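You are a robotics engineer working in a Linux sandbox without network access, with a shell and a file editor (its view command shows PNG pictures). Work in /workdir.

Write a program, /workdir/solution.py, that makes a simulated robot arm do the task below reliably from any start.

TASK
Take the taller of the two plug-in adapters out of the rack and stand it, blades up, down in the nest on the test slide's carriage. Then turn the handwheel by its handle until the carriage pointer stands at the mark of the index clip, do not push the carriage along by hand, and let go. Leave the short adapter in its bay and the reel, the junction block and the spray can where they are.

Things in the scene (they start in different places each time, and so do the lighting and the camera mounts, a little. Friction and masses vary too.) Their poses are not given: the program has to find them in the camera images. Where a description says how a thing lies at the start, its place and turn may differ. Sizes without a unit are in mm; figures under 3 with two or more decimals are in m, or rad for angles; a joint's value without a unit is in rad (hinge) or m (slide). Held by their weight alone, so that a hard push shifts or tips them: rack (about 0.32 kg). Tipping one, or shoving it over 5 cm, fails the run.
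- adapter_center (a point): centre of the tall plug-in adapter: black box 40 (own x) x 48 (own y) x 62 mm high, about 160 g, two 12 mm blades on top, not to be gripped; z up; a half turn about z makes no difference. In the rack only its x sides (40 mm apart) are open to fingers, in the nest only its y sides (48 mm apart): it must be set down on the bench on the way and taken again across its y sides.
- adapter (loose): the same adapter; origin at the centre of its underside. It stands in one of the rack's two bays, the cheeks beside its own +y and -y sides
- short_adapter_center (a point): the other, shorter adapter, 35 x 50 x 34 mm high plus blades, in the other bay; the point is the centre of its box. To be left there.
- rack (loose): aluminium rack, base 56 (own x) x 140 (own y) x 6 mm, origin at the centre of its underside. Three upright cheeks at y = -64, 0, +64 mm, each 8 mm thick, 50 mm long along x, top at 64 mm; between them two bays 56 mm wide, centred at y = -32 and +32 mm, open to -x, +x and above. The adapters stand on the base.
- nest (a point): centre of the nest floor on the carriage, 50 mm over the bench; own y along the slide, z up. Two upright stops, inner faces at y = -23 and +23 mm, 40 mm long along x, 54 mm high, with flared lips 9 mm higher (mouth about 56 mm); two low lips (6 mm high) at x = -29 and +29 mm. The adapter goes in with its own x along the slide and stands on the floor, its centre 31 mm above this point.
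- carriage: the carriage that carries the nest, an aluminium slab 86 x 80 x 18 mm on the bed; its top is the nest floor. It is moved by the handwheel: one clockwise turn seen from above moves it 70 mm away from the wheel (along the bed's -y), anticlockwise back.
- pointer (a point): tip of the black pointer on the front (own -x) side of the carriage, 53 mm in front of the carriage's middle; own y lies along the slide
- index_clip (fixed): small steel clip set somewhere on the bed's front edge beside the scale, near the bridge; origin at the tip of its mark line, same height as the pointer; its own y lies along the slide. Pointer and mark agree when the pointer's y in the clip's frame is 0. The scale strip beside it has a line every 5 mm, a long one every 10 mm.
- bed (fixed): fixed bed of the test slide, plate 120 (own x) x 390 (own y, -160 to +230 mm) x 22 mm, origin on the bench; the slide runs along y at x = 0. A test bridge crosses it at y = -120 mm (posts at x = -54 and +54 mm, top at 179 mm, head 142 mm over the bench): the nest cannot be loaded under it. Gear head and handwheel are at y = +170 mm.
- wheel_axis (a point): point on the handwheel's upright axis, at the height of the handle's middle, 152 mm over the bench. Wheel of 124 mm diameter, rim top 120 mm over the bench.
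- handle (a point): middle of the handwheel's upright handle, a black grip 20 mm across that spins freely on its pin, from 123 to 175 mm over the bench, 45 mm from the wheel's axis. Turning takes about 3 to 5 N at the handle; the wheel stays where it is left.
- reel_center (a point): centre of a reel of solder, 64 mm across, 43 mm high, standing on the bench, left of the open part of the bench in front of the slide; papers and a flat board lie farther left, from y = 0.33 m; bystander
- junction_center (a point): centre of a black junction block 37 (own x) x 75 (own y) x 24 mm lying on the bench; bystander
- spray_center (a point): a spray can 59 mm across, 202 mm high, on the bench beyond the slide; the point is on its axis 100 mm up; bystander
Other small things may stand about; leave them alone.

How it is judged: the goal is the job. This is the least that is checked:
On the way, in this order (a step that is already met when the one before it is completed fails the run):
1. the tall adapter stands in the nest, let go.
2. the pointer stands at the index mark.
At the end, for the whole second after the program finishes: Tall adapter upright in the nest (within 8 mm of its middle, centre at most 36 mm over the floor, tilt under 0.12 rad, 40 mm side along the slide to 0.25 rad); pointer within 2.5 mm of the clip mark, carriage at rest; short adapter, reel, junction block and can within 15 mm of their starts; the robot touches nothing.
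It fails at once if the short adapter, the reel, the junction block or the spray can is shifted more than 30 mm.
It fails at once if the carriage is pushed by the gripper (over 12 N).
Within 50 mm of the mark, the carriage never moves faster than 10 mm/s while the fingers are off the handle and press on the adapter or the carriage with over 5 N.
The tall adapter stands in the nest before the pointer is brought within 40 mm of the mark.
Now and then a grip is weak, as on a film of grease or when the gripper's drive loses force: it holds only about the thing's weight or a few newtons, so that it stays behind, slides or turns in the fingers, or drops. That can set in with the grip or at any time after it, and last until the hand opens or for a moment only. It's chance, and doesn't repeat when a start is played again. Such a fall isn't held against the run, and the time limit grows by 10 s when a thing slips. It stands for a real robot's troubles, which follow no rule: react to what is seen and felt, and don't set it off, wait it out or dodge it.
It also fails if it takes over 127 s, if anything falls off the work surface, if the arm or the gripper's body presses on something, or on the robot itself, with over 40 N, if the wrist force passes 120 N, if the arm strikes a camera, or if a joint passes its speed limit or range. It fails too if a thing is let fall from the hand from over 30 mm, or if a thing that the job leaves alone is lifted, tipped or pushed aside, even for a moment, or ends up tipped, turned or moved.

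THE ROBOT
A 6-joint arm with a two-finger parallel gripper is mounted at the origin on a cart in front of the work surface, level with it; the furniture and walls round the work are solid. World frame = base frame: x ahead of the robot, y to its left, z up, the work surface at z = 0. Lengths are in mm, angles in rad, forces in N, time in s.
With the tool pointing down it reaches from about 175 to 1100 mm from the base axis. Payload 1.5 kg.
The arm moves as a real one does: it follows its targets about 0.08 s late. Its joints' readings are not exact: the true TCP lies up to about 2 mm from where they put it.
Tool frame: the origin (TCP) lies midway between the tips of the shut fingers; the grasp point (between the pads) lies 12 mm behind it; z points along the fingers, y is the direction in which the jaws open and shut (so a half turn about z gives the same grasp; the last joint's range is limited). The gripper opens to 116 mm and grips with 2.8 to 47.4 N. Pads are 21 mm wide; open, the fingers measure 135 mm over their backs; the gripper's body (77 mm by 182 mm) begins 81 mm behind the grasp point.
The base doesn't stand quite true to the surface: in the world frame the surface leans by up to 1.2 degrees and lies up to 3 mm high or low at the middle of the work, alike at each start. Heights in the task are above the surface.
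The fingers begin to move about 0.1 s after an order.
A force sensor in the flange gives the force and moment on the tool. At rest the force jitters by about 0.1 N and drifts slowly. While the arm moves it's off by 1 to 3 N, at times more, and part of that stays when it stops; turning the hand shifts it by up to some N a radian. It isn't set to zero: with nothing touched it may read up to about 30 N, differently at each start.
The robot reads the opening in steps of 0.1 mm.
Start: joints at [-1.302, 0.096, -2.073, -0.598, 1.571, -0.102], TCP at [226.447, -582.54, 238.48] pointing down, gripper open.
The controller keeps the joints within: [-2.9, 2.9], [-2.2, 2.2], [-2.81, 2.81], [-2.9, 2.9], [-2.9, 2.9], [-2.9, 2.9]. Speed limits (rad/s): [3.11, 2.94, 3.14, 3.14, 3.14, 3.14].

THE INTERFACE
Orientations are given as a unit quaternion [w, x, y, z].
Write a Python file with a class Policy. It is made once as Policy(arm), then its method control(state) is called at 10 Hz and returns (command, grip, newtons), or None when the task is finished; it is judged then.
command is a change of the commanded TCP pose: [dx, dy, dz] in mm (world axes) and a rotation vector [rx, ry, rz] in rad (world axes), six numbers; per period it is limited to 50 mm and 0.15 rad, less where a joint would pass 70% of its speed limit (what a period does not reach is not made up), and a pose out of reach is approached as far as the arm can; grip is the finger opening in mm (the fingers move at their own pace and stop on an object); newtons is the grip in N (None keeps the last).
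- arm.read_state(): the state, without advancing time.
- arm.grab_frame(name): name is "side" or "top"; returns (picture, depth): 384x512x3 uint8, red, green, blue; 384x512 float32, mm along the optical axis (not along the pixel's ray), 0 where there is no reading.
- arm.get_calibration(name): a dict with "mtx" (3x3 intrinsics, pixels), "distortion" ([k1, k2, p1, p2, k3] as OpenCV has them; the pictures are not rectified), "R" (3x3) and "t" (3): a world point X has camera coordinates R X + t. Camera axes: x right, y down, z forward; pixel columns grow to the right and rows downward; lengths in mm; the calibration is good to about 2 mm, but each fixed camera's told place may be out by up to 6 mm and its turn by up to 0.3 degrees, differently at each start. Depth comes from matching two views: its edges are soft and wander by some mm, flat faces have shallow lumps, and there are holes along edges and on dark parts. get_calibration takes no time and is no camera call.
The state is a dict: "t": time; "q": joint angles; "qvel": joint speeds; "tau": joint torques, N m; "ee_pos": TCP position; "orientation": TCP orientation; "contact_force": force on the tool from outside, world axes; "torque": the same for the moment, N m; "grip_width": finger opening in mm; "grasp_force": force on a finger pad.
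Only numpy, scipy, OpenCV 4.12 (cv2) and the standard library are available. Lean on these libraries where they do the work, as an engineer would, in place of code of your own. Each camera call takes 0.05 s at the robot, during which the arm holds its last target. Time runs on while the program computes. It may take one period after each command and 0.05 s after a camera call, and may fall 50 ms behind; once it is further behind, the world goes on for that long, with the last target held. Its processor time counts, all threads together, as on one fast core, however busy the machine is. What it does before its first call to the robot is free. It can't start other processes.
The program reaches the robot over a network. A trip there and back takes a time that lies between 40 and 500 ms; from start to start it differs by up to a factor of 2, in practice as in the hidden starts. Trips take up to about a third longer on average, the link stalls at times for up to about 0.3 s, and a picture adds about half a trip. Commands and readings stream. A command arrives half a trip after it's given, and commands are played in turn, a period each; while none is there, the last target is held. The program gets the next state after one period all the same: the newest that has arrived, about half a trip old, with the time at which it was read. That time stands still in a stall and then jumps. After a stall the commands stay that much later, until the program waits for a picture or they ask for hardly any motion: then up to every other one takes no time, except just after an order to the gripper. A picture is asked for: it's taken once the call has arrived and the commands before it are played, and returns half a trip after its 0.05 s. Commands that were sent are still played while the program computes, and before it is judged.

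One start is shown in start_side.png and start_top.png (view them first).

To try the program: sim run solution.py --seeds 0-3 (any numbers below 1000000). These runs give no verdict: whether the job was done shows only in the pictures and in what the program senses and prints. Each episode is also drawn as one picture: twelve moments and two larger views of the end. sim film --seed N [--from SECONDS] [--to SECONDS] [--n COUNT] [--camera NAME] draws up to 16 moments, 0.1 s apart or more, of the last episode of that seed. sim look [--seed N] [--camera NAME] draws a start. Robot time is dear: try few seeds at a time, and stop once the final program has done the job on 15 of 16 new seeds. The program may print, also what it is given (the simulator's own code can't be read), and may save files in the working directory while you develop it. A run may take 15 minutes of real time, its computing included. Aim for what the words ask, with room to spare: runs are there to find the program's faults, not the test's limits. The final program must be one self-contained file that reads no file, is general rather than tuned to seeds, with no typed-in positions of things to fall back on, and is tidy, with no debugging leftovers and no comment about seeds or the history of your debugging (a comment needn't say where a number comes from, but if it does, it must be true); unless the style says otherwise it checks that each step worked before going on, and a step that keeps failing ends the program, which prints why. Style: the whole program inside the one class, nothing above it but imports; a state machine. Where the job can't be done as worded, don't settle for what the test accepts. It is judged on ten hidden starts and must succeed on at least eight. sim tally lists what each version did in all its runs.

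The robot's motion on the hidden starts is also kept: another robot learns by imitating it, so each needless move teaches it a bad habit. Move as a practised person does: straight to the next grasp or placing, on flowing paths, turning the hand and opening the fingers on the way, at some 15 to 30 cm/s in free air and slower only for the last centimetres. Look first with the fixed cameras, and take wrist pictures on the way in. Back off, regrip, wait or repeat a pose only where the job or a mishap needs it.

View /workdir/start_side.png

View /workdir/start_top.png

```bash
cd /workdir; ls -la; sim --help; sim run --help; sim look --help; sim film --help; nproc; python3 -c "import cv2,scipy,numpy;print(cv2.__version__,scipy.__version__,numpy.__version__)"; python3 -c "import matplotlib"
```

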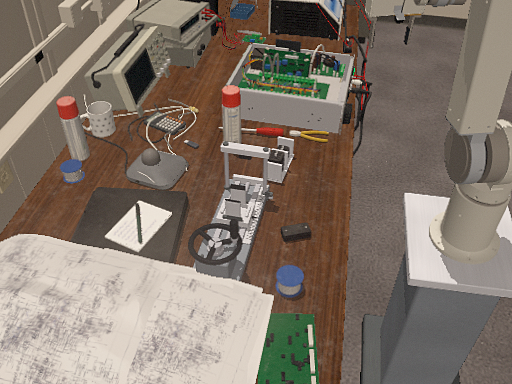

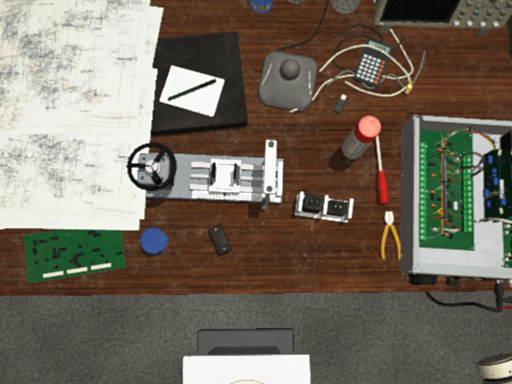

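```text
total 680
drwxr-xr-x  3 agent agent   4096 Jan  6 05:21 .
drwxr-xr-x 23 root  root    4096 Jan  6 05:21 ..
drwxr-xr-x  2 agent agent   4096 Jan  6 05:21 pics
-rw-r--r--  1 agent agent 360585 Jan  1  1970 start_side.png
-rw-r--r--  1 agent agent 318784 Jan  1  1970 start_top.png
usage: sim [-h] {run,look,film,tally} ...

positional arguments:
  {run,look,film,tally}

options:
  -h, --help            show this help message and exit
usage: sim run [-h] [--seeds SEEDS] [--film] program

positional arguments:
  program

options:
  -h, --help     show this help message and exit
  --seeds SEEDS
  --film
usage: sim look [-h] [--seed SEED] [--camera CAMERA]

options:
  -h, --help       show this help message and exit
  --seed SEED
  --camera CAMERA
usage: sim film [-h] [--seed SEED] [--from START] [--to STOP] [--n N]
                [--camera CAMERA]

options:
  -h, --help       show this help message and exit
  --seed SEED
  --from START
  --to STOP
  --n N
  --camera CAMERA
4
4.12.0 1.16.1 2.3.5
Traceback (most recent call last):
  File "<string>", line 1, in <module>
    import matplotlib
ModuleNotFoundError: No module named 'matplotlib'
```

```bash
cd /workdir; mkdir -p data dev; cat > dev/cap.py <<'E'
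import numpy as np, time, pickle, os
class Policy:
    def __init__(s, arm):
        s.arm=arm
    def control(s, st):
        a=s.arm
        d={'st':st}
        print(st)
        for n in ('top','side'):
            d[n]=[a.grab_frame(n) for _ in range(3)]
            d[n+'_cal']=a.get_calibration(n)
            print(a.read_state()['t'], d[n+'_cal'])
        pickle.dump(d,open('/workdir/data/cap_%d.pkl'%int(time.time()*1000+os.getpid()),'wb'))
        return None
E
time sim run dev/cap.py --seeds 0-3; ls data pics; sim look --seed 1; sim tally
```

```text
seed 0: ran (4.28 s)
  peaks (forces smoothed over 0.04 s; joint_speed as a share of its limit): {'wrist_N': 0.02, 'joint_speed': 0.0}
  printed:
    {'t': 0.0, 'q': array([-1.30251724,  0.09600835, -2.07381805, -0.59747194,  1.57079005,
           -0.10252309]), 'qvel': array([ 1.28214534e-03, -7.35790628e-04, -2.45802542e-03,  6.37244534e-06,
           -1.95880099e-03, -2.78331947e-04]), 'tau': array([ 3.59534057e-01, -2.84418336e+01,  1.64271151e+01, -2.38511357e+00,
            1.49945900e-02,  6.22642372e-03]), 'ee_pos': array([ 226.30855169, -582.08483235,  237.6947119 ]), 'orientation': array([-5.00992032e-04,  8.25337017e-01, -5.64639886e-01, -5.96623140e-04]), 'contact_force': array([  4.6003487 ,   8.74515954, -14.6419725 ]), 'torque': array([ 0.28450748, -0.01561676,  0.08088405]), 'grasp_force': 0.0, 'grip_width': 116.022}
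    1.3333 {'mtx': array([[531.59394852,   0.        , 252.6505189 ],
           [  0.        , 531.59394852, 190.42426562],
           [  0.        ,   0.        ,   1.        ]]), 'distortion': array([0.00272019, 0.        , 0.        , 0.        , 0.        ]), 'R': array([[ 0.00261893, -0.99999336,  0.00253487],
           [-0.98417594, -0.0030266 , -0.17716815],
           [ 0.17717465, -0.00203077, -0.98417733]]), 't': array([  10.37487637,  573.93430014, 1326.45907442])}
    2.825 {'mtx': array([[504.54984686,   0.        , 259.22948105],
           [  0.        , 504.54984686, 185.50048419],
           [  0.        ,   0.        ,   1.        ]]), 'distortion': array([-0.09051595,  0.        ,  0.        ,  0.        ,  0.        ]), 'R': array([[-0.98550411, -0.16941636,  0.00893053],
           [-0.11771925,  0.64497628, -0.75508131],
           [ 0.12216315, -0.74518702, -0.65557034]]), 't': array([ 530.85395625,  159.82301259, 1324.26020333])}
seed 1: ran (4.27 s)
  peaks (forces smoothed over 0.04 s; joint_speed as a share of its limit): {'wrist_N': 0.02, 'joint_speed': 0.0}
  printed:
    {'t': 0.0, 'q': array([-1.30250644,  0.09601824, -2.07383311, -0.59748269,  1.5707931 ,
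           -0.10249454]), 'qvel': array([-0.00037934,  0.00043544, -0.00210366,  0.00090633,  0.00266458,
            0.00181808]), 'tau': array([ 3.62773800e-01, -2.84614243e+01,  1.64345093e+01, -2.38289490e+00,
            3.15035985e-02,  1.41629076e-02]), 'ee_pos': array([ 226.31402851, -582.07667861,  237.6817025 ]), 'orientation': array([-5.06732307e-04,  8.25331999e-01, -5.64647212e-01, -6.01067682e-04]), 'contact_force': array([ 1.27558033, -8.40596916, -3.77749105]), 'torque': array([0.02751662, 0.00405031, 0.01212903]), 'grasp_force': 0.0, 'grip_width': 116.022}
    1.3083 {'mtx': array([[531.59394852,   0.        , 252.6505189 ],
           [  0.        , 531.59394852, 190.42426562],
           [  0.        ,   0.        ,   1.        ]]), 'distortion': array([0.00272019, 0.        , 0.        , 0.        , 0.        ]), 'R': array([[-0.01896698, -0.99981229,  0.00395434],
           [-0.98804414,  0.0181382 , -0.15310057],
           [ 0.15300011, -0.00681092, -0.9882027 ]]), 't': array([   4.81660083,  540.23283171, 1335.71754082])}
    2.8083 {'mtx': array([[504.54984686,   0.        , 259.22948105],
           [  0.        , 504.54984686, 185.50048419],
           [  0.        ,   0.        ,   1.        ]]), 'distortion': array([-0.09051595,  0.        ,  0.        ,  0.        ,  0.        ]), 'R': array([[-0.98836889, -0.15149742,  0.01324619],
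           [-0.11063857,  0.65656994, -0.74610658],
           [ 0.10433617, -0.73889407, -0.66569476]]), 't': array([ 528.51847852,  152.78072531, 1351.90159663])}
seed 2: ran (4.24 s)
  peaks (forces smoothed over 0.04 s; joint_speed as a share of its limit): {'wrist_N': 0.02, 'joint_speed': 0.0}
  printed:
    {'t': 0.0, 'q': array([-1.30249191,  0.09601861, -2.07382617, -0.59747295,  1.57078135,
           -0.10248588]), 'qvel': array([-0.00067895, -0.00106465,  0.00147591,  0.00187321,  0.00150039,
           -0.002045  ]), 'tau': array([ 3.59587727e-01, -2.84745934e+01,  1.64265313e+01, -2.38541140e+00,
            1.63502010e-02, -1.05111161e-02]), 'ee_pos': array([ 226.32008178, -582.07533644,  237.68383388]), 'orientation': array([-5.03265885e-04,  8.25333657e-01, -5.64644785e-01, -6.06075684e-04]), 'contact_force': array([ -0.34482081,  -3.1465055 , -12.5836954 ]), 'torque': array([ 0.07779487, -0.18737837,  0.04585363]), 'grasp_force': 0.0, 'grip_width': 116.022}
    1.2417 {'mtx': array([[531.59394852,   0.        , 252.6505189 ],
           [  0.        , 531.59394852, 190.42426562],
           [  0.        ,   0.        ,   1.        ]]), 'distortion': array([0.00272019, 0.        , 0.        , 0.        , 0.        ]), 'R': array([[-0.02910061, -0.99954691, -0.00768914],
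           [-0.98460815,  0.02999024, -0.17218415],
           [ 0.17233674,  0.00256012, -0.98503477]]), 't': array([  16.81038676,  558.0928854 , 1355.84593373])}
    2.7917 {'mtx': array([[504.54984686,   0.        , 259.22948105],
           [  0.        , 504.54984686, 185.50048419],
           [  0.        ,   0.        ,   1.        ]]), 'distortion': array([-0.09051595,  0.        ,  0.        ,  0.        ,  0.        ]), 'R': array([[-9.85761051e-01, -1.68149678e-01, -9.13971289e-04],
           [-1.11961836e-01,  6.60401256e-01, -7.42519177e-01],
           [ 1.25457948e-01, -7.31844154e-01, -6.69824184e-01]]), 't': array([ 562.09392494,  146.12184579, 1333.07034025])}
seed 3: ran (4.08 s)
  peaks (forces smoothed over 0.04 s; joint_speed as a share of its limit): {'wrist_N': 0.02, 'joint_speed': 0.0}
  printed:
    {'t': 0.0, 'q': array([-1.30250238,  0.09601667, -2.07383695, -0.59747418,  1.57080763,
           -0.10250022]), 'qvel': array([-0.00107463,  0.00121236,  0.00021098,  0.00235148, -0.00043008,
           -0.00148078]), 'tau': array([ 3.47083638e-01, -2.84967188e+01,  1.64231655e+01, -2.36865045e+00,
            2.34001177e-02, -1.89194290e-03]), 'ee_pos': array([ 226.31871883, -582.07099755,  237.67903733]), 'orientation': array([-5.15759234e-04,  8.25334744e-01, -5.64643191e-01, -6.00486536e-04]), 'contact_force': array([4.14872771, 0.03712081, 0.49252683]), 'torque': array([-0.00966541, -0.05273977,  0.03852155]), 'grasp_force': 0.0, 'grip_width': 116.022}
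    1.2167 {'mtx': array([[531.59394852,   0.        , 252.6505189 ],
           [  0.        , 531.59394852, 190.42426562],
           [  0.        ,   0.        ,   1.        ]]), 'distortion': array([0.00272019, 0.        , 0.        , 0.        , 0.        ]), 'R': array([[-0.01240209, -0.9999123 , -0.00464632],
           [-0.98704385,  0.01298561, -0.15992441],
           [ 0.15997072,  0.00260273, -0.98711833]]), 't': array([   6.90627137,  555.35156208, 1355.01251146])}
    2.6167 {'mtx': array([[504.54984686,   0.        , 259.22948105],
           [  0.        , 504.54984686, 185.50048419],
           [  0.        ,   0.        ,   1.        ]]), 'distortion': array([-0.09051595,  0.        ,  0.        ,  0.        ,  0.        ]), 'R': array([[-0.97617712, -0.21336822,  0.03939838],
           [-0.17212668,  0.65097767, -0.73932434],
           [ 0.13210085, -0.72849302, -0.67219587]]), 't': array([ 538.89697609,  171.86298521, 1328.84577291])}
4 run
data:
cap_1799212938910.pkl
cap_1799212938941.pkl
cap_1799212939163.pkl
cap_1799212939215.pkl

pics:
picture: /workdir/pics/look_1.png
version 1, dev/cap.py: 4 runs, on seeds 0-3; peak wrist force 0 N, highest fall 0 mm, largest shift of a thing to be left alone 0 mm
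The program as it stands hasn't run.

real	0m9.729s
user	0m0.026s
sys	0m0.004s
```

```bash
cd /workdir; cat > dev/v1.py <<'E'
import numpy as np,pickle,glob,cv2
fs=sorted(glob.glob('data/cap_*.pkl'))
T=[];S=[];D=[]
for f in fs:
    d=pickle.load(open(f,'rb'))
    im,dp=d['top'][0]
    T.append(cv2.resize(im[115:265,110:390,::-1],None,fx=3.5,fy=3.5,interpolation=cv2.INTER_CUBIC))
    c=d['top_cal'];K=c['mtx'];v,u=np.mgrid[:384,:512]
    P=np.stack([(u-K[0,2])/K[0,0]*dp,(v-K[1,2])/K[0,0]*dp,dp],-1)
    W=(P-c['t'])@c['R']
    z=cv2.applyColorMap(np.clip((W[...,2]+20)*255/200,0,255).astype(np.uint8),cv2.COLORMAP_TURBO); z[dp==0]=0
    D.append(cv2.resize(z[115:265,110:390],None,fx=3.5,fy=3.5,interpolation=cv2.INTER_NEAREST))
    im,dp=d['side'][0]
    S.append(cv2.resize(im[110:310,170:340,::-1],None,fx=4,fy=4,interpolation=cv2.INTER_CUBIC))
g=lambda L:np.vstack([np.hstack(L[:2]),np.hstack(L[2:4])])
cv2.imwrite('pics/t.png',g(T));cv2.imwrite('pics/d.png',g(D));cv2.imwrite('pics/s.png',g(S))
E
python3 dev/v1.py
```

View /workdir/pics/t.png

View /workdir/pics/d.png

View /workdir/pics/s.png

View /workdir/pics/look_1.png

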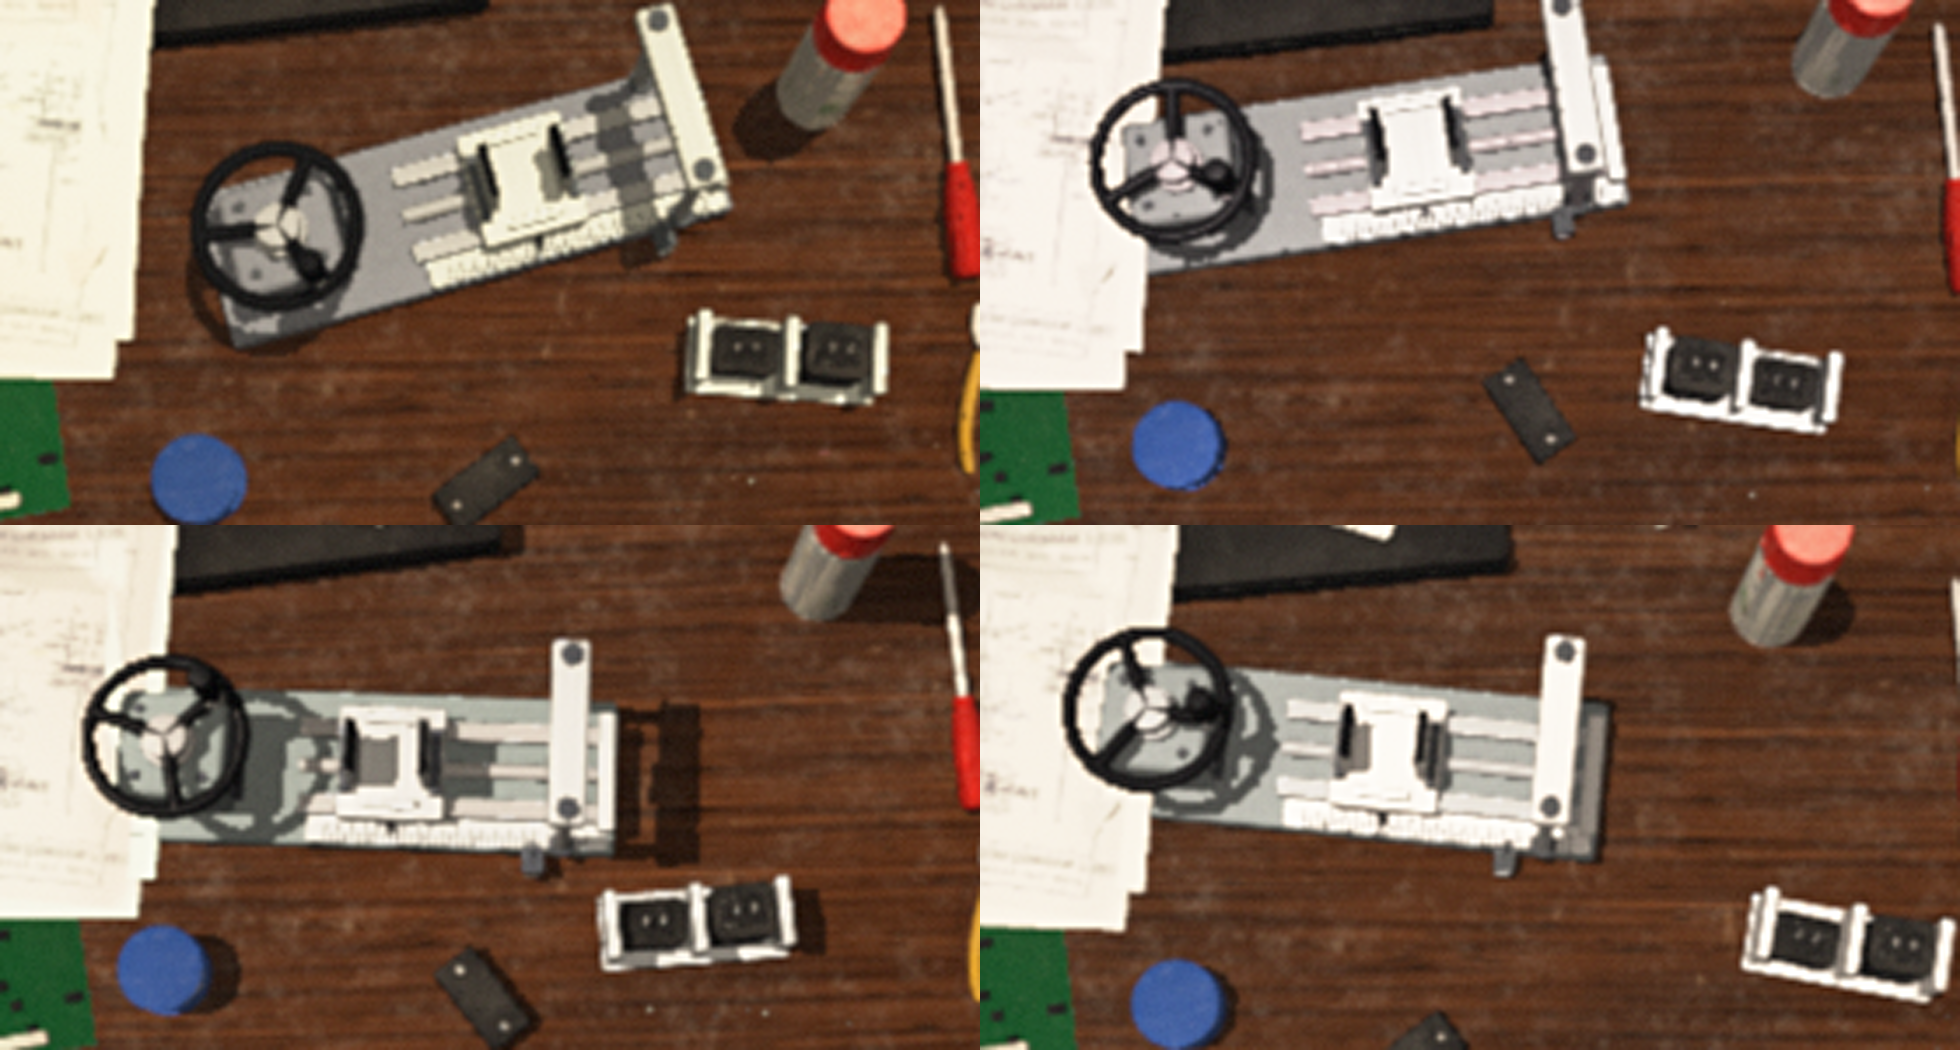

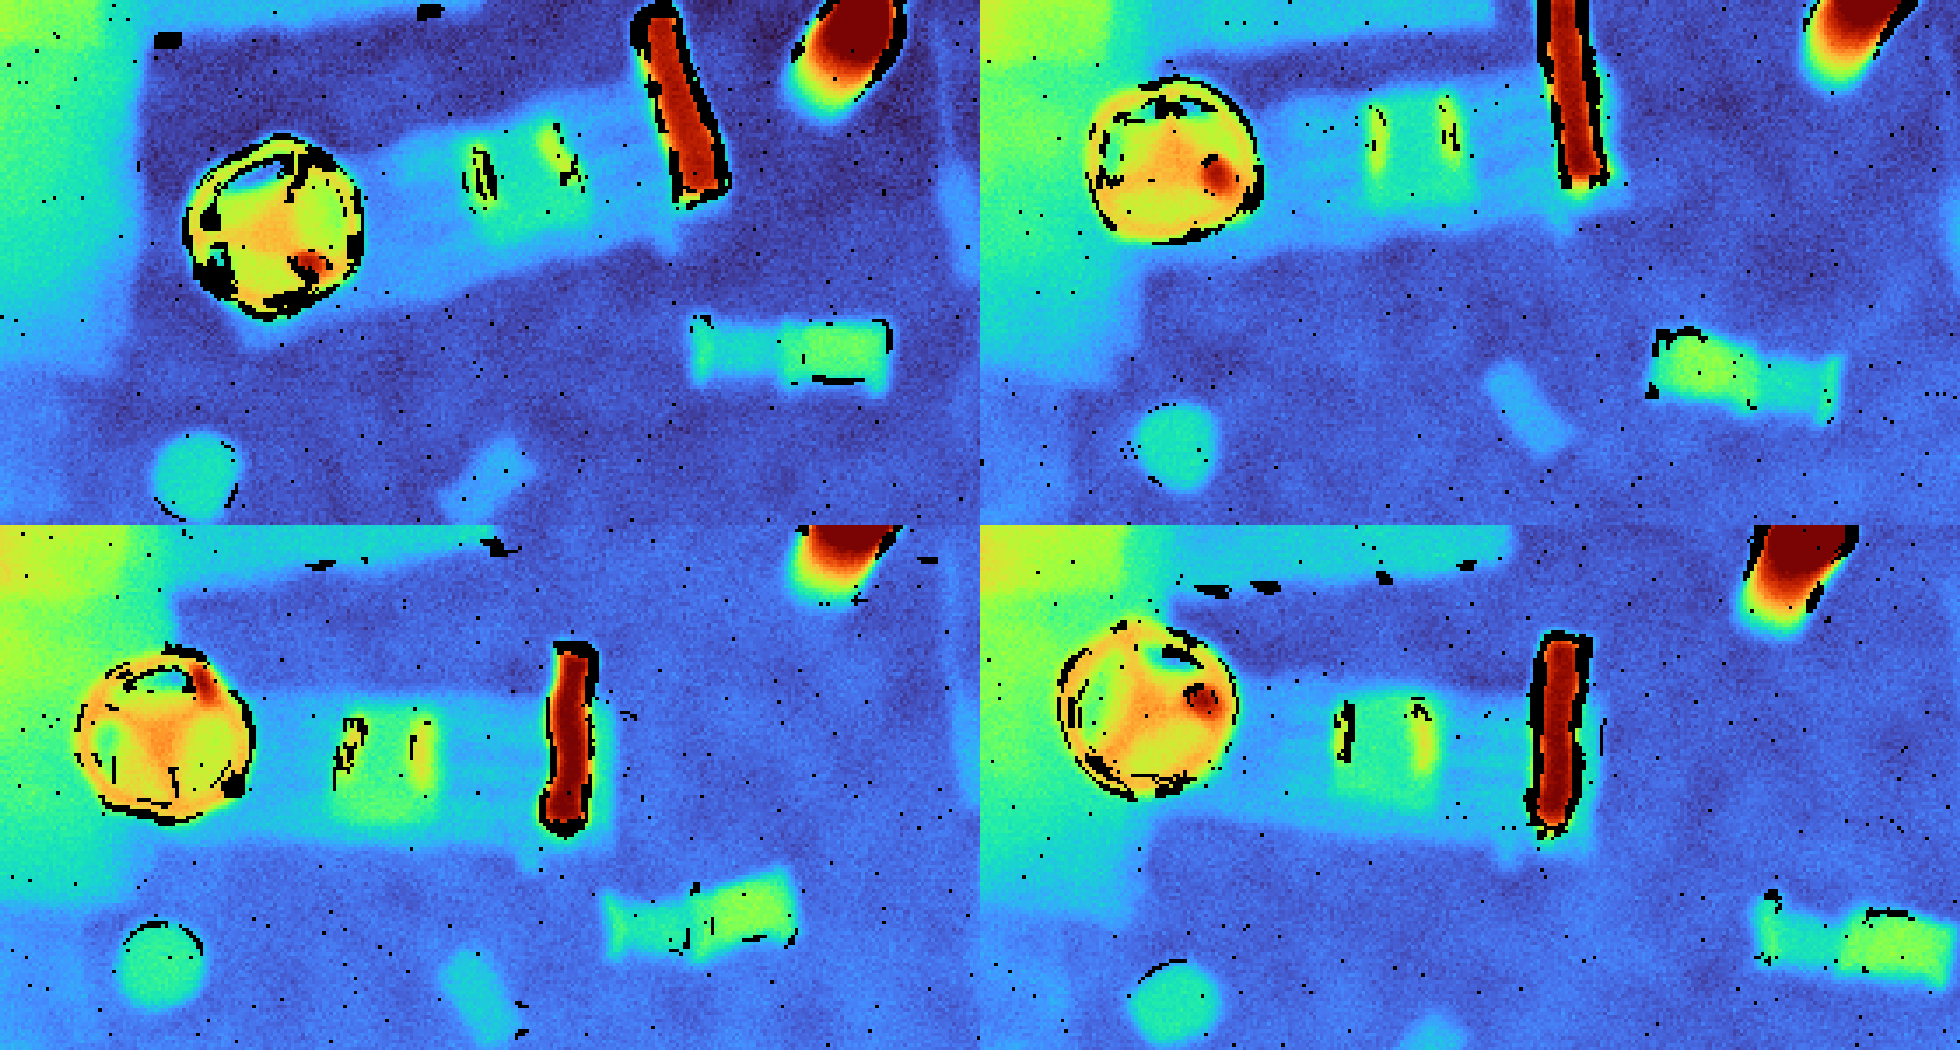

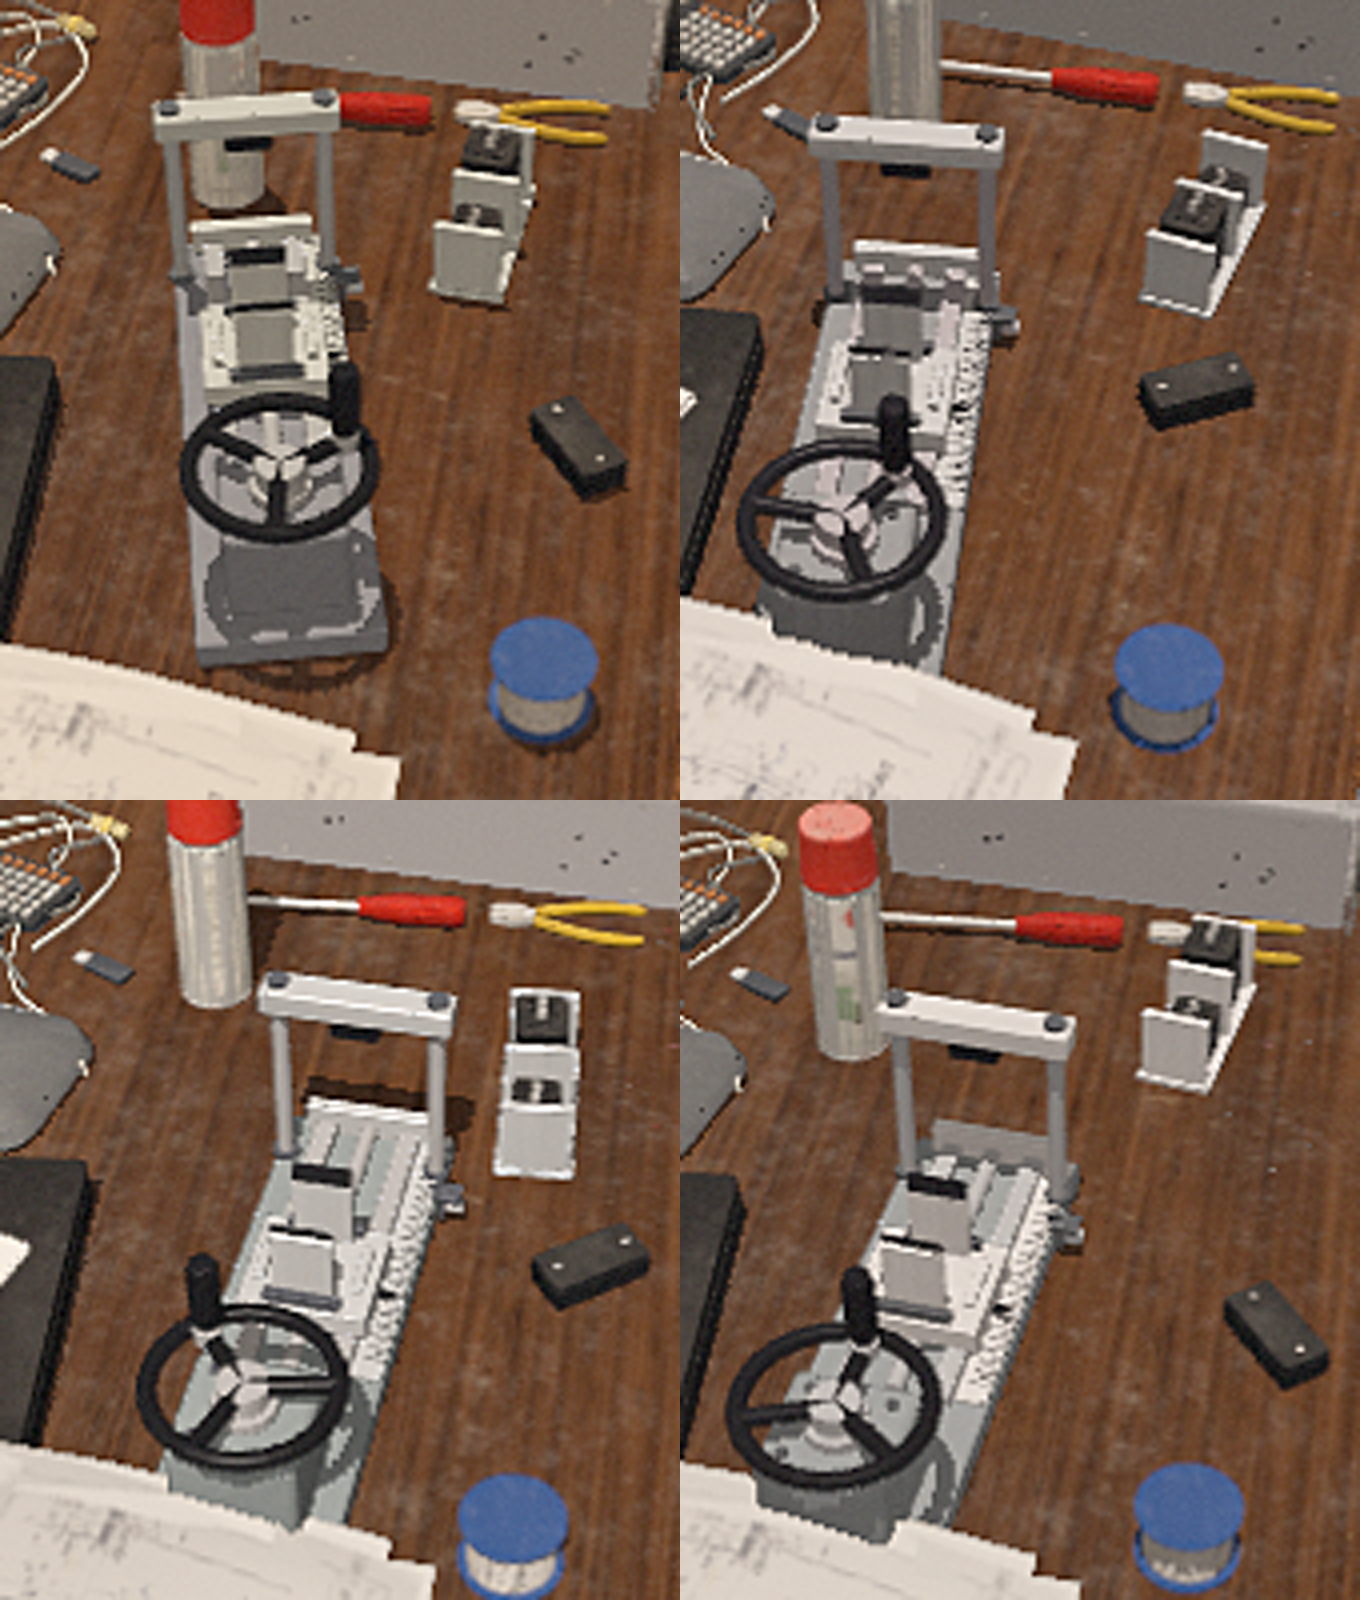

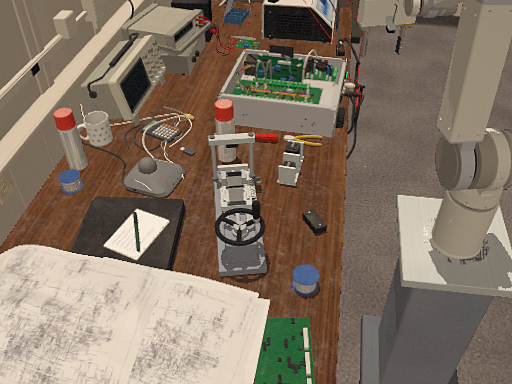

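```bash
cd /workdir; cat > dev/exp1.py <<'E'
import numpy as np, time, pickle, os
from scipy.spatial.transform import Rotation as Rot
class Policy:
    def __init__(s, arm):
        s.arm=arm; s.g=None; s.log=[]; s.fr=[]
    def move(s,p,yaw,grip,T):
        n=int(T*10);p0=s.p.copy();y0=s.yaw
        for i in range(1,n+1):
            u=i/n;u=u*u*(3-2*u)
            q=p0+(np.array(p)-p0)*u;y=y0+(yaw-y0)*u
            c=np.r_[q-s.p,0,0,y-s.yaw];s.p=q;s.yaw=y
            yield c,grip,20
    def hold(s,grip,n):
        for i in range(n): yield np.zeros(6),grip,20
    def snap(s):
        a=s.arm
        d={n:a.grab_frame(n) for n in('top','side')}; d['st']=a.read_state(); s.fr.append(d)
    def run(s):
        s.p=s.st['ee_pos'].copy();s.yaw=-1.2
        s.snap()
        yield from s.move([420,-220,240],-np.pi/2,90,2.2)
        yield from s.hold(90,6); s.snap()
        yield from s.move([470,-200,130],-np.pi/2,90,1)
        yield from s.hold(90,6); s.snap()
        yield from s.move([400,50,100],0,40,1.8)
        yield from s.hold(40,6); s.snap()
        yield from s.hold(90,10); s.snap()
        yield from s.move([400,50,100],-np.pi/2,90,1.5)
        yield from s.hold(48,10); s.snap()
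        a=s.arm
        pickle.dump(dict(fr=s.fr,log=s.log,top_cal=a.get_calibration('top'),side_cal=a.get_calibration('side')),open('/workdir/data/exp1.pkl','wb'))
    def control(s, st):
        s.st=st
        if s.g is None: s.g=s.run()
        r=next(s.g,None)
        s.log.append((st,s.p.copy(),s.yaw,r))
        return r
E
sim run dev/exp1.py --seeds 4
cat > dev/v2.py <<'E'
import numpy as np,pickle,cv2
np.set_printoptions(precision=2,suppress=True,linewidth=200)
d=pickle.load(open('data/exp1.pkl','rb'))
for st,p,y,r in d['log']: print('%.2f'%st['t'],p,st['ee_pos'],r[1],st['grip_width'],st['contact_force'],st['q'])
T=[];S=[]
for f in d['fr'][1:5]+d['fr'][5:]:
    for n,L in(('top',T),('side',S)):
        c=d[n+'_cal'];X=c['mtx']@(c['R']@(f['st']['ee_pos']+[0,0,80])+c['t']);u,v=(X[:2]/X[2]).astype(int)
        L.append(cv2.resize(cv2.getRectSubPix(f[n][0],(130,130),(float(u),float(v)))[...,::-1],None,fx=3,fy=3,interpolation=cv2.INTER_CUBIC))
cv2.imwrite('pics/t.png',np.vstack([np.hstack(T),np.hstack(S)]))
E
python3 dev/v2.py
```

View /workdir/pics/t.png

```text
seed 4: ran (18.33 s)
  peaks (forces smoothed over 0.04 s; joint_speed as a share of its limit): {'wrist_N': 1.25, 'joint_speed': 0.48}
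seed 4 drawn, picture: /workdir/pics/film_5_4.png
1 run
0.00 [ 227.48 -579.9   237.69] [ 226.32 -582.07  237.68] 90 116.022 [-10.39  -0.92  -3.11] [-1.3   0.1  -2.07 -0.6   1.57 -0.1 ]
1.11 [ 230.83 -573.64  237.73] [ 226.3  -582.07  237.67] 90 116.022 [-10.34  -1.06  -3.29] [-1.3   0.1  -2.07 -0.6   1.57 -0.1 ]
1.20 [ 236.14 -563.71  237.8 ] [ 226.31 -582.07  237.68] 90 116.022 [-10.22  -0.99  -3.26] [-1.3   0.1  -2.07 -0.6   1.57 -0.1 ]
1.27 [ 243.2  -550.52  237.88] [ 226.32 -582.08  237.69] 90 116.022 [-10.32  -0.93  -3.14] [-1.3   0.1  -2.07 -0.6   1.57 -0.1 ]
1.34 [ 251.78 -534.47  237.99] [ 226.31 -582.07  237.67] 90 116.022 [-10.45  -0.79  -3.23] [-1.3   0.1  -2.07 -0.6   1.57 -0.1 ]
1.51 [ 261.68 -515.97  238.1 ] [ 227.24 -580.96  239.63] 90 106.99399999999999 [-10.43  -1.42  -3.86] [-1.3   0.09 -2.08 -0.6   1.57 -0.09]
1.61 [ 272.66 -495.43  238.24] [ 231.09 -573.49  239.86] 90 94.55 [-10.66  -2.22  -2.92] [-1.29  0.08 -2.09 -0.6   1.57 -0.08]
1.71 [ 284.52 -473.26  238.38] [ 237.3  -560.84  238.89] 90 90.52399999999999 [-10.84  -1.49  -3.37] [-1.28  0.06 -2.11 -0.6   1.57 -0.05]
1.81 [ 297.04 -449.87  238.53] [ 244.91 -546.68  238.61] 90 90.036 [-10.02  -0.99  -3.32] [-1.26  0.04 -2.13 -0.6   1.57 -0.02]
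1.91 [ 309.99 -425.66  238.68] [ 253.82 -530.51  238.83] 90 90.036 [-10.02  -1.19  -3.5 ] [-1.23  0.02 -2.15 -0.6   1.57  0.02]
1.98 [ 323.16 -401.04  238.84] [ 260.74 -517.42  238.96] 90 90.036 [-9.84 -0.61 -2.64] [-1.21  0.   -2.17 -0.6   1.57  0.05]
2.08 [ 336.33 -376.42  239.  ] [ 270.16 -500.14  239.27] 90 90.036 [-10.1   -0.67  -2.52] [-1.19 -0.02 -2.19 -0.6   1.57  0.1 ]
2.21 [ 349.28 -352.21  239.15] [ 282.52 -477.58  239.7 ] 90 90.036 [-10.14   0.96  -2.31] [-1.15 -0.05 -2.22 -0.6   1.57  0.15]
2.29 [ 361.79 -328.81  239.3 ] [ 288.52 -466.74  239.98] 90 90.036 [-11.39  -1.12  -3.19] [-1.13 -0.07 -2.24 -0.6   1.57  0.19]
2.31 [ 373.65 -306.64  239.45] [ 290.12 -464.1   240.08] 90 90.036 [-11.28  -0.8   -3.24] [-1.13 -0.07 -2.24 -0.6   1.57  0.19]
2.41 [ 384.64 -286.1   239.58] [ 302.3  -443.04  240.66] 90 90.036 [-11.06  -0.94  -3.84] [-1.09 -0.1  -2.26 -0.6   1.57  0.26]
2.57 [ 394.53 -267.61  239.7 ] [ 323.37 -403.61  241.13] 90 90.036 [-11.07  -0.2   -3.78] [-1.02 -0.14 -2.3  -0.59  1.57  0.37]
2.67 [ 403.12 -251.56  239.8 ] [ 336.67 -378.86  241.39] 90 90.036 [-10.93  -0.61  -2.76] [-0.97 -0.17 -2.32 -0.59  1.57  0.44]
2.79 [ 410.18 -238.36  239.88] [ 352.89 -348.6   241.62] 90 90.036 [-11.45  -0.22  -3.2 ] [-0.91 -0.2  -2.34 -0.58  1.57  0.53]
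2.88 [ 415.49 -228.43  239.95] [ 363.28 -329.17  241.77] 90 90.036 [-11.2    0.11  -3.77] [-0.87 -0.21 -2.36 -0.58  1.57  0.59]
2.99 [ 418.84 -222.18  239.99] [ 377.04 -303.4   241.93] 90 90.036 [-10.48   0.87  -3.49] [-0.81 -0.23 -2.37 -0.58  1.57  0.68]
3.06 [ 420. -220.  240.] [ 384.37 -289.68  242.03] 90 90.036 [-10.36  -0.02  -3.81] [-0.78 -0.23 -2.37 -0.57  1.57  0.72]
3.14 [ 420. -220.  240.] [ 392.85 -273.79  242.11] 90 90.036 [-10.97   1.18  -2.44] [-0.74 -0.24 -2.38 -0.57  1.57  0.77]
3.31 [ 420. -220.  240.] [ 407.07 -247.14  242.23] 90 90.036 [-10.26  -0.11  -2.34] [-0.68 -0.25 -2.38 -0.57  1.57  0.86]
3.41 [ 420. -220.  240.] [ 413.54 -235.02  242.3 ] 90 90.036 [-10.14   0.33  -2.86] [-0.65 -0.25 -2.38 -0.57  1.57  0.9 ]
3.48 [ 420. -220.  240.] [ 417.16 -228.11  242.28] 90 90.036 [-10.38   1.14  -3.27] [-0.64 -0.25 -2.38 -0.57  1.57  0.92]
3.60 [ 420. -220.  240.] [ 419.95 -221.56  241.82] 90 90.036 [-10.15   0.91  -3.08] [-0.62 -0.25 -2.38 -0.57  1.57  0.95]
3.69 [ 420. -220.  240.] [ 420.38 -220.15  241.62] 90 90.036 [-10.66   0.55  -3.17] [-0.62 -0.25 -2.38 -0.56  1.57  0.95]
3.77 [ 421.4  -219.44  236.92] [ 420.23 -220.06  241.5 ] 90 90.036 [-10.98   0.51  -2.86] [-0.62 -0.25 -2.38 -0.56  1.57  0.95]
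4.97 [ 425.2  -217.92  228.56] [ 419.85 -219.78  240.12] 90 90.036 [-10.89   0.52  -2.92] [-0.62 -0.25 -2.38 -0.56  1.57  0.95]
5.03 [ 430.8  -215.68  216.24] [ 419.85 -219.79  240.12] 90 90.036 [-10.92   0.45  -2.87] [-0.62 -0.25 -2.38 -0.56  1.57  0.95]
5.22 [ 437.6  -212.96  201.28] [ 419.85 -219.79  240.12] 90 90.036 [-10.72   0.45  -3.17] [-0.62 -0.25 -2.38 -0.56  1.57  0.95]
5.31 [ 445. -210.  185.] [ 419.83 -219.78  239.79] 90 90.036 [-10.74   0.52  -2.66] [-0.62 -0.25 -2.38 -0.56  1.57  0.95]
5.42 [ 452.4  -207.04  168.72] [ 420.26 -220.08  236.9 ] 90 90.036 [-11.33   1.31  -2.91] [-0.62 -0.24 -2.38 -0.57  1.57  0.96]
5.53 [ 459.2  -204.32  153.76] [ 426.75 -221.86  231.69] 90 90.036 [-11.09   0.38  -2.85] [-0.61 -0.22 -2.38 -0.6   1.57  0.96]
5.61 [ 464.8  -202.08  141.44] [ 431.69 -220.86  223.95] 90 90.036 [-10.61   0.58  -2.13] [-0.61 -0.19 -2.38 -0.63  1.57  0.97]
5.68 [ 468.6  -200.56  133.08] [ 436.49 -218.76  212.96] 90 90.036 [-10.56   0.71  -2.14] [-0.6  -0.17 -2.39 -0.66  1.57  0.98]
5.83 [ 470. -200.  130.] [ 446.98 -213.93  187.8 ] 90 90.036 [-11.04  -0.14  -2.6 ] [-0.58 -0.1  -2.4  -0.73  1.57  1.  ]
5.88 [ 470. -200.  130.] [ 450.03 -212.64  180.76] 90 90.036 [-11.45   0.06  -3.01] [-0.57 -0.08 -2.4  -0.75  1.57  1.01]
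5.97 [ 470. -200.  130.] [ 457.1  -209.61  164.43] 90 90.036 [-9.96 -0.12 -3.07] [-0.56 -0.03 -2.4  -0.8   1.57  1.02]
6.12 [ 470. -200.  130.] [ 463.56 -206.33  148.39] 90 90.036 [-11.15   0.38  -2.87] [-0.55  0.02 -2.4  -0.85  1.57  1.03]
6.21 [ 470. -200.  130.] [ 467.44 -204.37  139.15] 90 90.036 [-10.33   1.06  -2.9 ] [-0.54  0.04 -2.4  -0.87  1.57  1.04]
6.33 [ 470. -200.  130.] [ 469.88 -202.11  131.22] 90 90.036 [-11.03   0.25  -3.38] [-0.53  0.07 -2.4  -0.89  1.57  1.04]
6.42 [ 470. -200.  130.] [ 470.8  -201.57  130.57] 90 90.036 [-10.96   0.15  -2.59] [-0.53  0.07 -2.4  -0.9   1.57  1.04]
6.53 [ 469.38 -197.77  129.73] [ 470.35 -201.08  130.09] 40 90.036 [-10.78   0.25  -2.77] [-0.53  0.07 -2.4  -0.9   1.57  1.04]
7.69 [ 467.6  -191.43  128.97] [ 470.09 -200.44  130.77] 40 90.036 [-10.42   0.17  -2.97] [-0.53  0.07 -2.4  -0.9   1.57  1.04]
7.81 [ 464.81 -181.48  127.78] [ 470.09 -200.44  130.76] 40 90.036 [-10.62   0.22  -3.1 ] [-0.53  0.07 -2.4  -0.9   1.57  1.04]
7.90 [ 461.17 -168.45  126.21] [ 470.26 -200.54  130.9 ] 40 90.036 [-10.35   0.63  -3.14] [-0.53  0.07 -2.4  -0.9   1.57  1.04]
7.92 [ 456.8  -152.85  124.34] [ 470.3  -200.57  130.94] 40 90.036 [-10.57   0.43  -3.11] [-0.53  0.07 -2.4  -0.9   1.57  1.04]
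8.03 [ 451.85 -135.19  122.22] [ 470.15 -199.94  130.84] 40 89.548 [-10.72   0.37  -2.76] [-0.53  0.07 -2.4  -0.9   1.57  1.04]
8.22 [ 446.47 -115.98  119.92] [ 467.56 -190.98  129.73] 40 68.32 [-10.78  -0.36  -3.04] [-0.51  0.06 -2.42 -0.9   1.57  0.99]
8.28 [440.81 -95.75 117.49] [ 465.95 -185.1   129.06] 40 59.657999999999994 [-10.28  -0.29  -2.45] [-0.51  0.05 -2.43 -0.91  1.57  0.97]
8.38 [435. -75. 115.] [ 462.93 -174.17  127.78] 40 47.702 [-11.25  -0.36  -3.26] [-0.49  0.04 -2.44 -0.91  1.57  0.91]
8.52 [429.19 -54.25 112.51] [ 456.84 -152.6   125.2 ] 40 40.382 [-11.95  -1.39  -3.43] [-0.46  0.02 -2.47 -0.92  1.57  0.81]
8.62 [423.53 -34.02 110.08] [ 451.52 -134.06  122.93] 40 40.016 [-10.44  -2.24  -3.46] [-0.42  0.01 -2.49 -0.93  1.57  0.73]
8.68 [418.15 -14.81 107.78] [ 449.12 -125.18  121.93] 40 40.016 [-9.32 -2.11 -3.08] [-0.41 -0.   -2.51 -0.93  1.57  0.69]
8.78 [413.2    2.85 105.66] [ 443.73 -105.69  119.65] 40 40.016 [-8.77 -1.66 -2.74] [-0.37 -0.02 -2.53 -0.94  1.57  0.6 ]
8.89 [408.83  18.45 103.79] [436.82 -81.54 116.7 ] 40 40.016 [-8.73 -1.47 -2.83] [-0.33 -0.03 -2.55 -0.95  1.57  0.49]
8.97 [405.19  31.48 102.22] [431.91 -64.19 114.62] 40 40.016 [-7.33 -1.43 -3.24] [-0.29 -0.04 -2.57 -0.96  1.57  0.42]
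9.12 [402.4   41.43 101.03] [425.24 -40.16 111.79] 40 40.016 [-7.75 -4.21 -1.89] [-0.24 -0.06 -2.59 -0.97  1.57  0.32]
9.19 [400.62  47.77 100.27] [421.37 -25.82 110.15] 40 40.016 [-8.49 -2.65 -2.85] [-0.21 -0.06 -2.61 -0.97  1.57  0.26]
9.29 [400.  50. 100.] [415.83  -7.02 107.76] 40 40.016 [-6.35 -2.72 -2.82] [-0.17 -0.07 -2.62 -0.98  1.57  0.19]
9.42 [400.  50. 100.] [409.85  13.8  105.21] 40 40.016 [-6.81 -2.03 -3.41] [-0.12 -0.08 -2.63 -0.99  1.57  0.1 ]
9.53 [400.  50. 100.] [405.64  28.72 103.4 ] 40 40.016 [-5.94 -2.93 -2.92] [-0.09 -0.08 -2.64 -0.99  1.57  0.05]
9.62 [400.  50. 100.] [402.83  38.58 102.18] 40 40.016 [-6.04 -2.92 -2.93] [-0.06 -0.08 -2.65 -1.    1.57  0.01]
9.72 [400.  50. 100.] [400.79  46.11 101.38] 40 40.016 [-6.18 -2.37 -3.01] [-0.04 -0.08 -2.65 -1.    1.57 -0.02]
9.82 [400.  50. 100.] [400.16  49.25 101.23] 40 40.016 [-5.57 -3.05 -2.97] [-0.04 -0.08 -2.65 -1.    1.57 -0.03]
9.91 [400.  50. 100.] [400.17  49.83 101.28] 40 40.016 [-5.91 -3.02 -3.01] [-0.04 -0.08 -2.65 -1.    1.57 -0.04]
10.00 [400.  50. 100.] [400.17  49.83 101.28] 90 40.016 [-6.06 -3.09 -2.98] [-0.04 -0.08 -2.65 -1.    1.57 -0.04]
11.18 [400.  50. 100.] [399.86  49.84 100.63] 90 40.016 [-5.7  -2.63 -2.88] [-0.04 -0.08 -2.65 -1.    1.57 -0.04]
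11.29 [400.  50. 100.] [399.87  49.84 100.63] 90 40.016 [-5.84 -2.46 -2.8 ] [-0.04 -0.08 -2.65 -1.    1.57 -0.04]
11.39 [400.  50. 100.] [399.86  49.83 100.63] 90 40.016 [-5.85 -2.65 -3.03] [-0.04 -0.08 -2.65 -1.    1.57 -0.04]
11.49 [400.  50. 100.] [399.87  49.84 100.63] 90 40.016 [-5.74 -2.8  -2.82] [-0.04 -0.08 -2.65 -1.    1.57 -0.04]
11.59 [400.  50. 100.] [399.87  49.84 100.63] 90 48.068 [-6.01 -2.62 -2.76] [-0.04 -0.08 -2.65 -1.    1.57 -0.04]
11.66 [400.  50. 100.] [399.87  49.84 100.64] 90 56.364 [-5.74 -2.54 -2.86] [-0.04 -0.08 -2.65 -1.    1.57 -0.04]
11.73 [400.  50. 100.] [399.86  49.84 100.63] 90 66.00200000000001 [-5.69 -2.62 -2.86] [-0.04 -0.08 -2.65 -1.    1.57 -0.04]
11.79 [400.  50. 100.] [399.87  49.84 100.64] 90 73.56599999999999 [-5.95 -2.71 -2.89] [-0.04 -0.08 -2.65 -1.    1.57 -0.04]
11.93 [400.  50. 100.] [399.88  49.83 100.64] 90 88.08399999999999 [-5.92 -2.63 -2.64] [-0.04 -0.08 -2.65 -1.    1.57 -0.04]
12.08 [400.  50. 100.] [399.87  49.84 100.64] 90 89.91399999999999 [-5.76 -2.67 -3.  ] [-0.04 -0.08 -2.65 -1.    1.57 -0.04]
13.20 [400.  50. 100.] [399.87  49.84 100.64] 90 90.036 [-5.66 -2.68 -2.74] [-0.04 -0.08 -2.65 -1.    1.57 -0.04]
13.27 [400.  50. 100.] [399.87  49.83 100.64] 90 90.036 [-6.04 -2.68 -2.61] [-0.04 -0.08 -2.65 -1.    1.57 -0.04]
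13.37 [400.  50. 100.] [399.86  49.84 100.63] 90 90.036 [-5.91 -2.46 -2.86] [-0.04 -0.08 -2.65 -1.    1.57 -0.04]
13.47 [400.  50. 100.] [399.88  49.84 100.65] 90 90.036 [-5.68 -2.5  -2.81] [-0.04 -0.08 -2.65 -1.    1.57 -0.04]
13.55 [400.  50. 100.] [399.86  49.84 100.63] 90 90.036 [-5.84 -2.82 -3.05] [-0.04 -0.08 -2.65 -1.    1.57 -0.03]
13.66 [400.  50. 100.] [399.87  49.83 100.64] 90 90.036 [-6.39 -2.6  -2.67] [-0.04 -0.08 -2.65 -1.    1.57  0.01]
13.76 [400.  50. 100.] [399.86  49.84 100.63] 90 90.036 [-6.93 -3.4  -3.21] [-0.04 -0.08 -2.65 -1.    1.57  0.08]
13.80 [400.  50. 100.] [399.86  49.84 100.63] 90 90.036 [-6.32 -3.23 -3.11] [-0.04 -0.08 -2.65 -1.    1.57  0.11]
13.97 [400.  50. 100.] [399.86  49.83 100.63] 90 90.036 [-7.49 -2.21 -2.28] [-0.04 -0.08 -2.65 -1.    1.57  0.31]
14.10 [400.  50. 100.] [399.86  49.84 100.63] 90 90.036 [-7.54 -1.89 -3.43] [-0.04 -0.08 -2.65 -1.    1.57  0.49]
14.20 [400.  50. 100.] [399.87  49.83 100.64] 90 90.036 [-8.68 -3.08 -2.68] [-0.04 -0.08 -2.65 -1.    1.57  0.64]
14.29 [400.  50. 100.] [399.86  49.84 100.63] 90 90.036 [-9.5  -2.59 -3.87] [-0.04 -0.08 -2.65 -1.    1.57  0.77]
14.39 [400.  50. 100.] [399.87  49.83 100.64] 90 90.036 [-9.39 -1.98 -3.16] [-0.04 -0.08 -2.65 -1.    1.57  0.92]
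14.50 [400.  50. 100.] [399.85  49.84 100.63] 90 90.036 [-10.15  -2.16  -1.81] [-0.04 -0.08 -2.65 -1.    1.57  1.08]
14.59 [400.  50. 100.] [399.86  49.84 100.63] 48 90.036 [-10.66  -1.44  -2.59] [-0.04 -0.08 -2.65 -1.    1.57  1.2 ]
14.68 [400.  50. 100.] [399.87  49.83 100.64] 48 90.036 [-10.81  -0.22  -3.18] [-0.04 -0.08 -2.65 -1.    1.57  1.3 ]
14.78 [400.  50. 100.] [399.86  49.84 100.63] 48 90.036 [-10.38  -0.96  -2.87] [-0.04 -0.08 -2.65 -1.    1.57  1.4 ]
14.90 [400.  50. 100.] [399.86  49.84 100.63] 48 90.036 [-10.41   0.08  -3.5 ] [-0.04 -0.08 -2.65 -1.    1.57  1.48]
15.00 [400.  50. 100.] [399.86  49.84 100.63] 48 90.036 [-10.78  -0.17  -3.11] [-0.04 -0.08 -2.65 -1.    1.57  1.51]
15.08 [400.  50. 100.] [399.85  49.84 100.63] 48 87.84 [-10.78  -0.4   -2.94] [-0.04 -0.08 -2.65 -1.    1.57  1.52]
15.18 [400.  50. 100.] [399.86  49.84 100.63] 48 77.836 [-10.73  -0.28  -3.  ] [-0.04 -0.08 -2.65 -1.    1.57  1.52]
15.27 [400.  50. 100.] [399.86  49.84 100.63] 48 66.124 [-10.88  -0.14  -3.1 ] [-0.04 -0.08 -2.65 -1.    1.57  1.52]
15.38 [400.  50. 100.] [399.86  49.84 100.64] 48 52.337999999999994 [-10.81  -0.28  -2.97] [-0.04 -0.08 -2.65 -1.    1.57  1.52]
15.46 [400.  50. 100.] [399.87  49.83 100.64] 48 48.8 [-10.82  -0.25  -3.17] [-0.04 -0.08 -2.65 -1.    1.57  1.52]
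```

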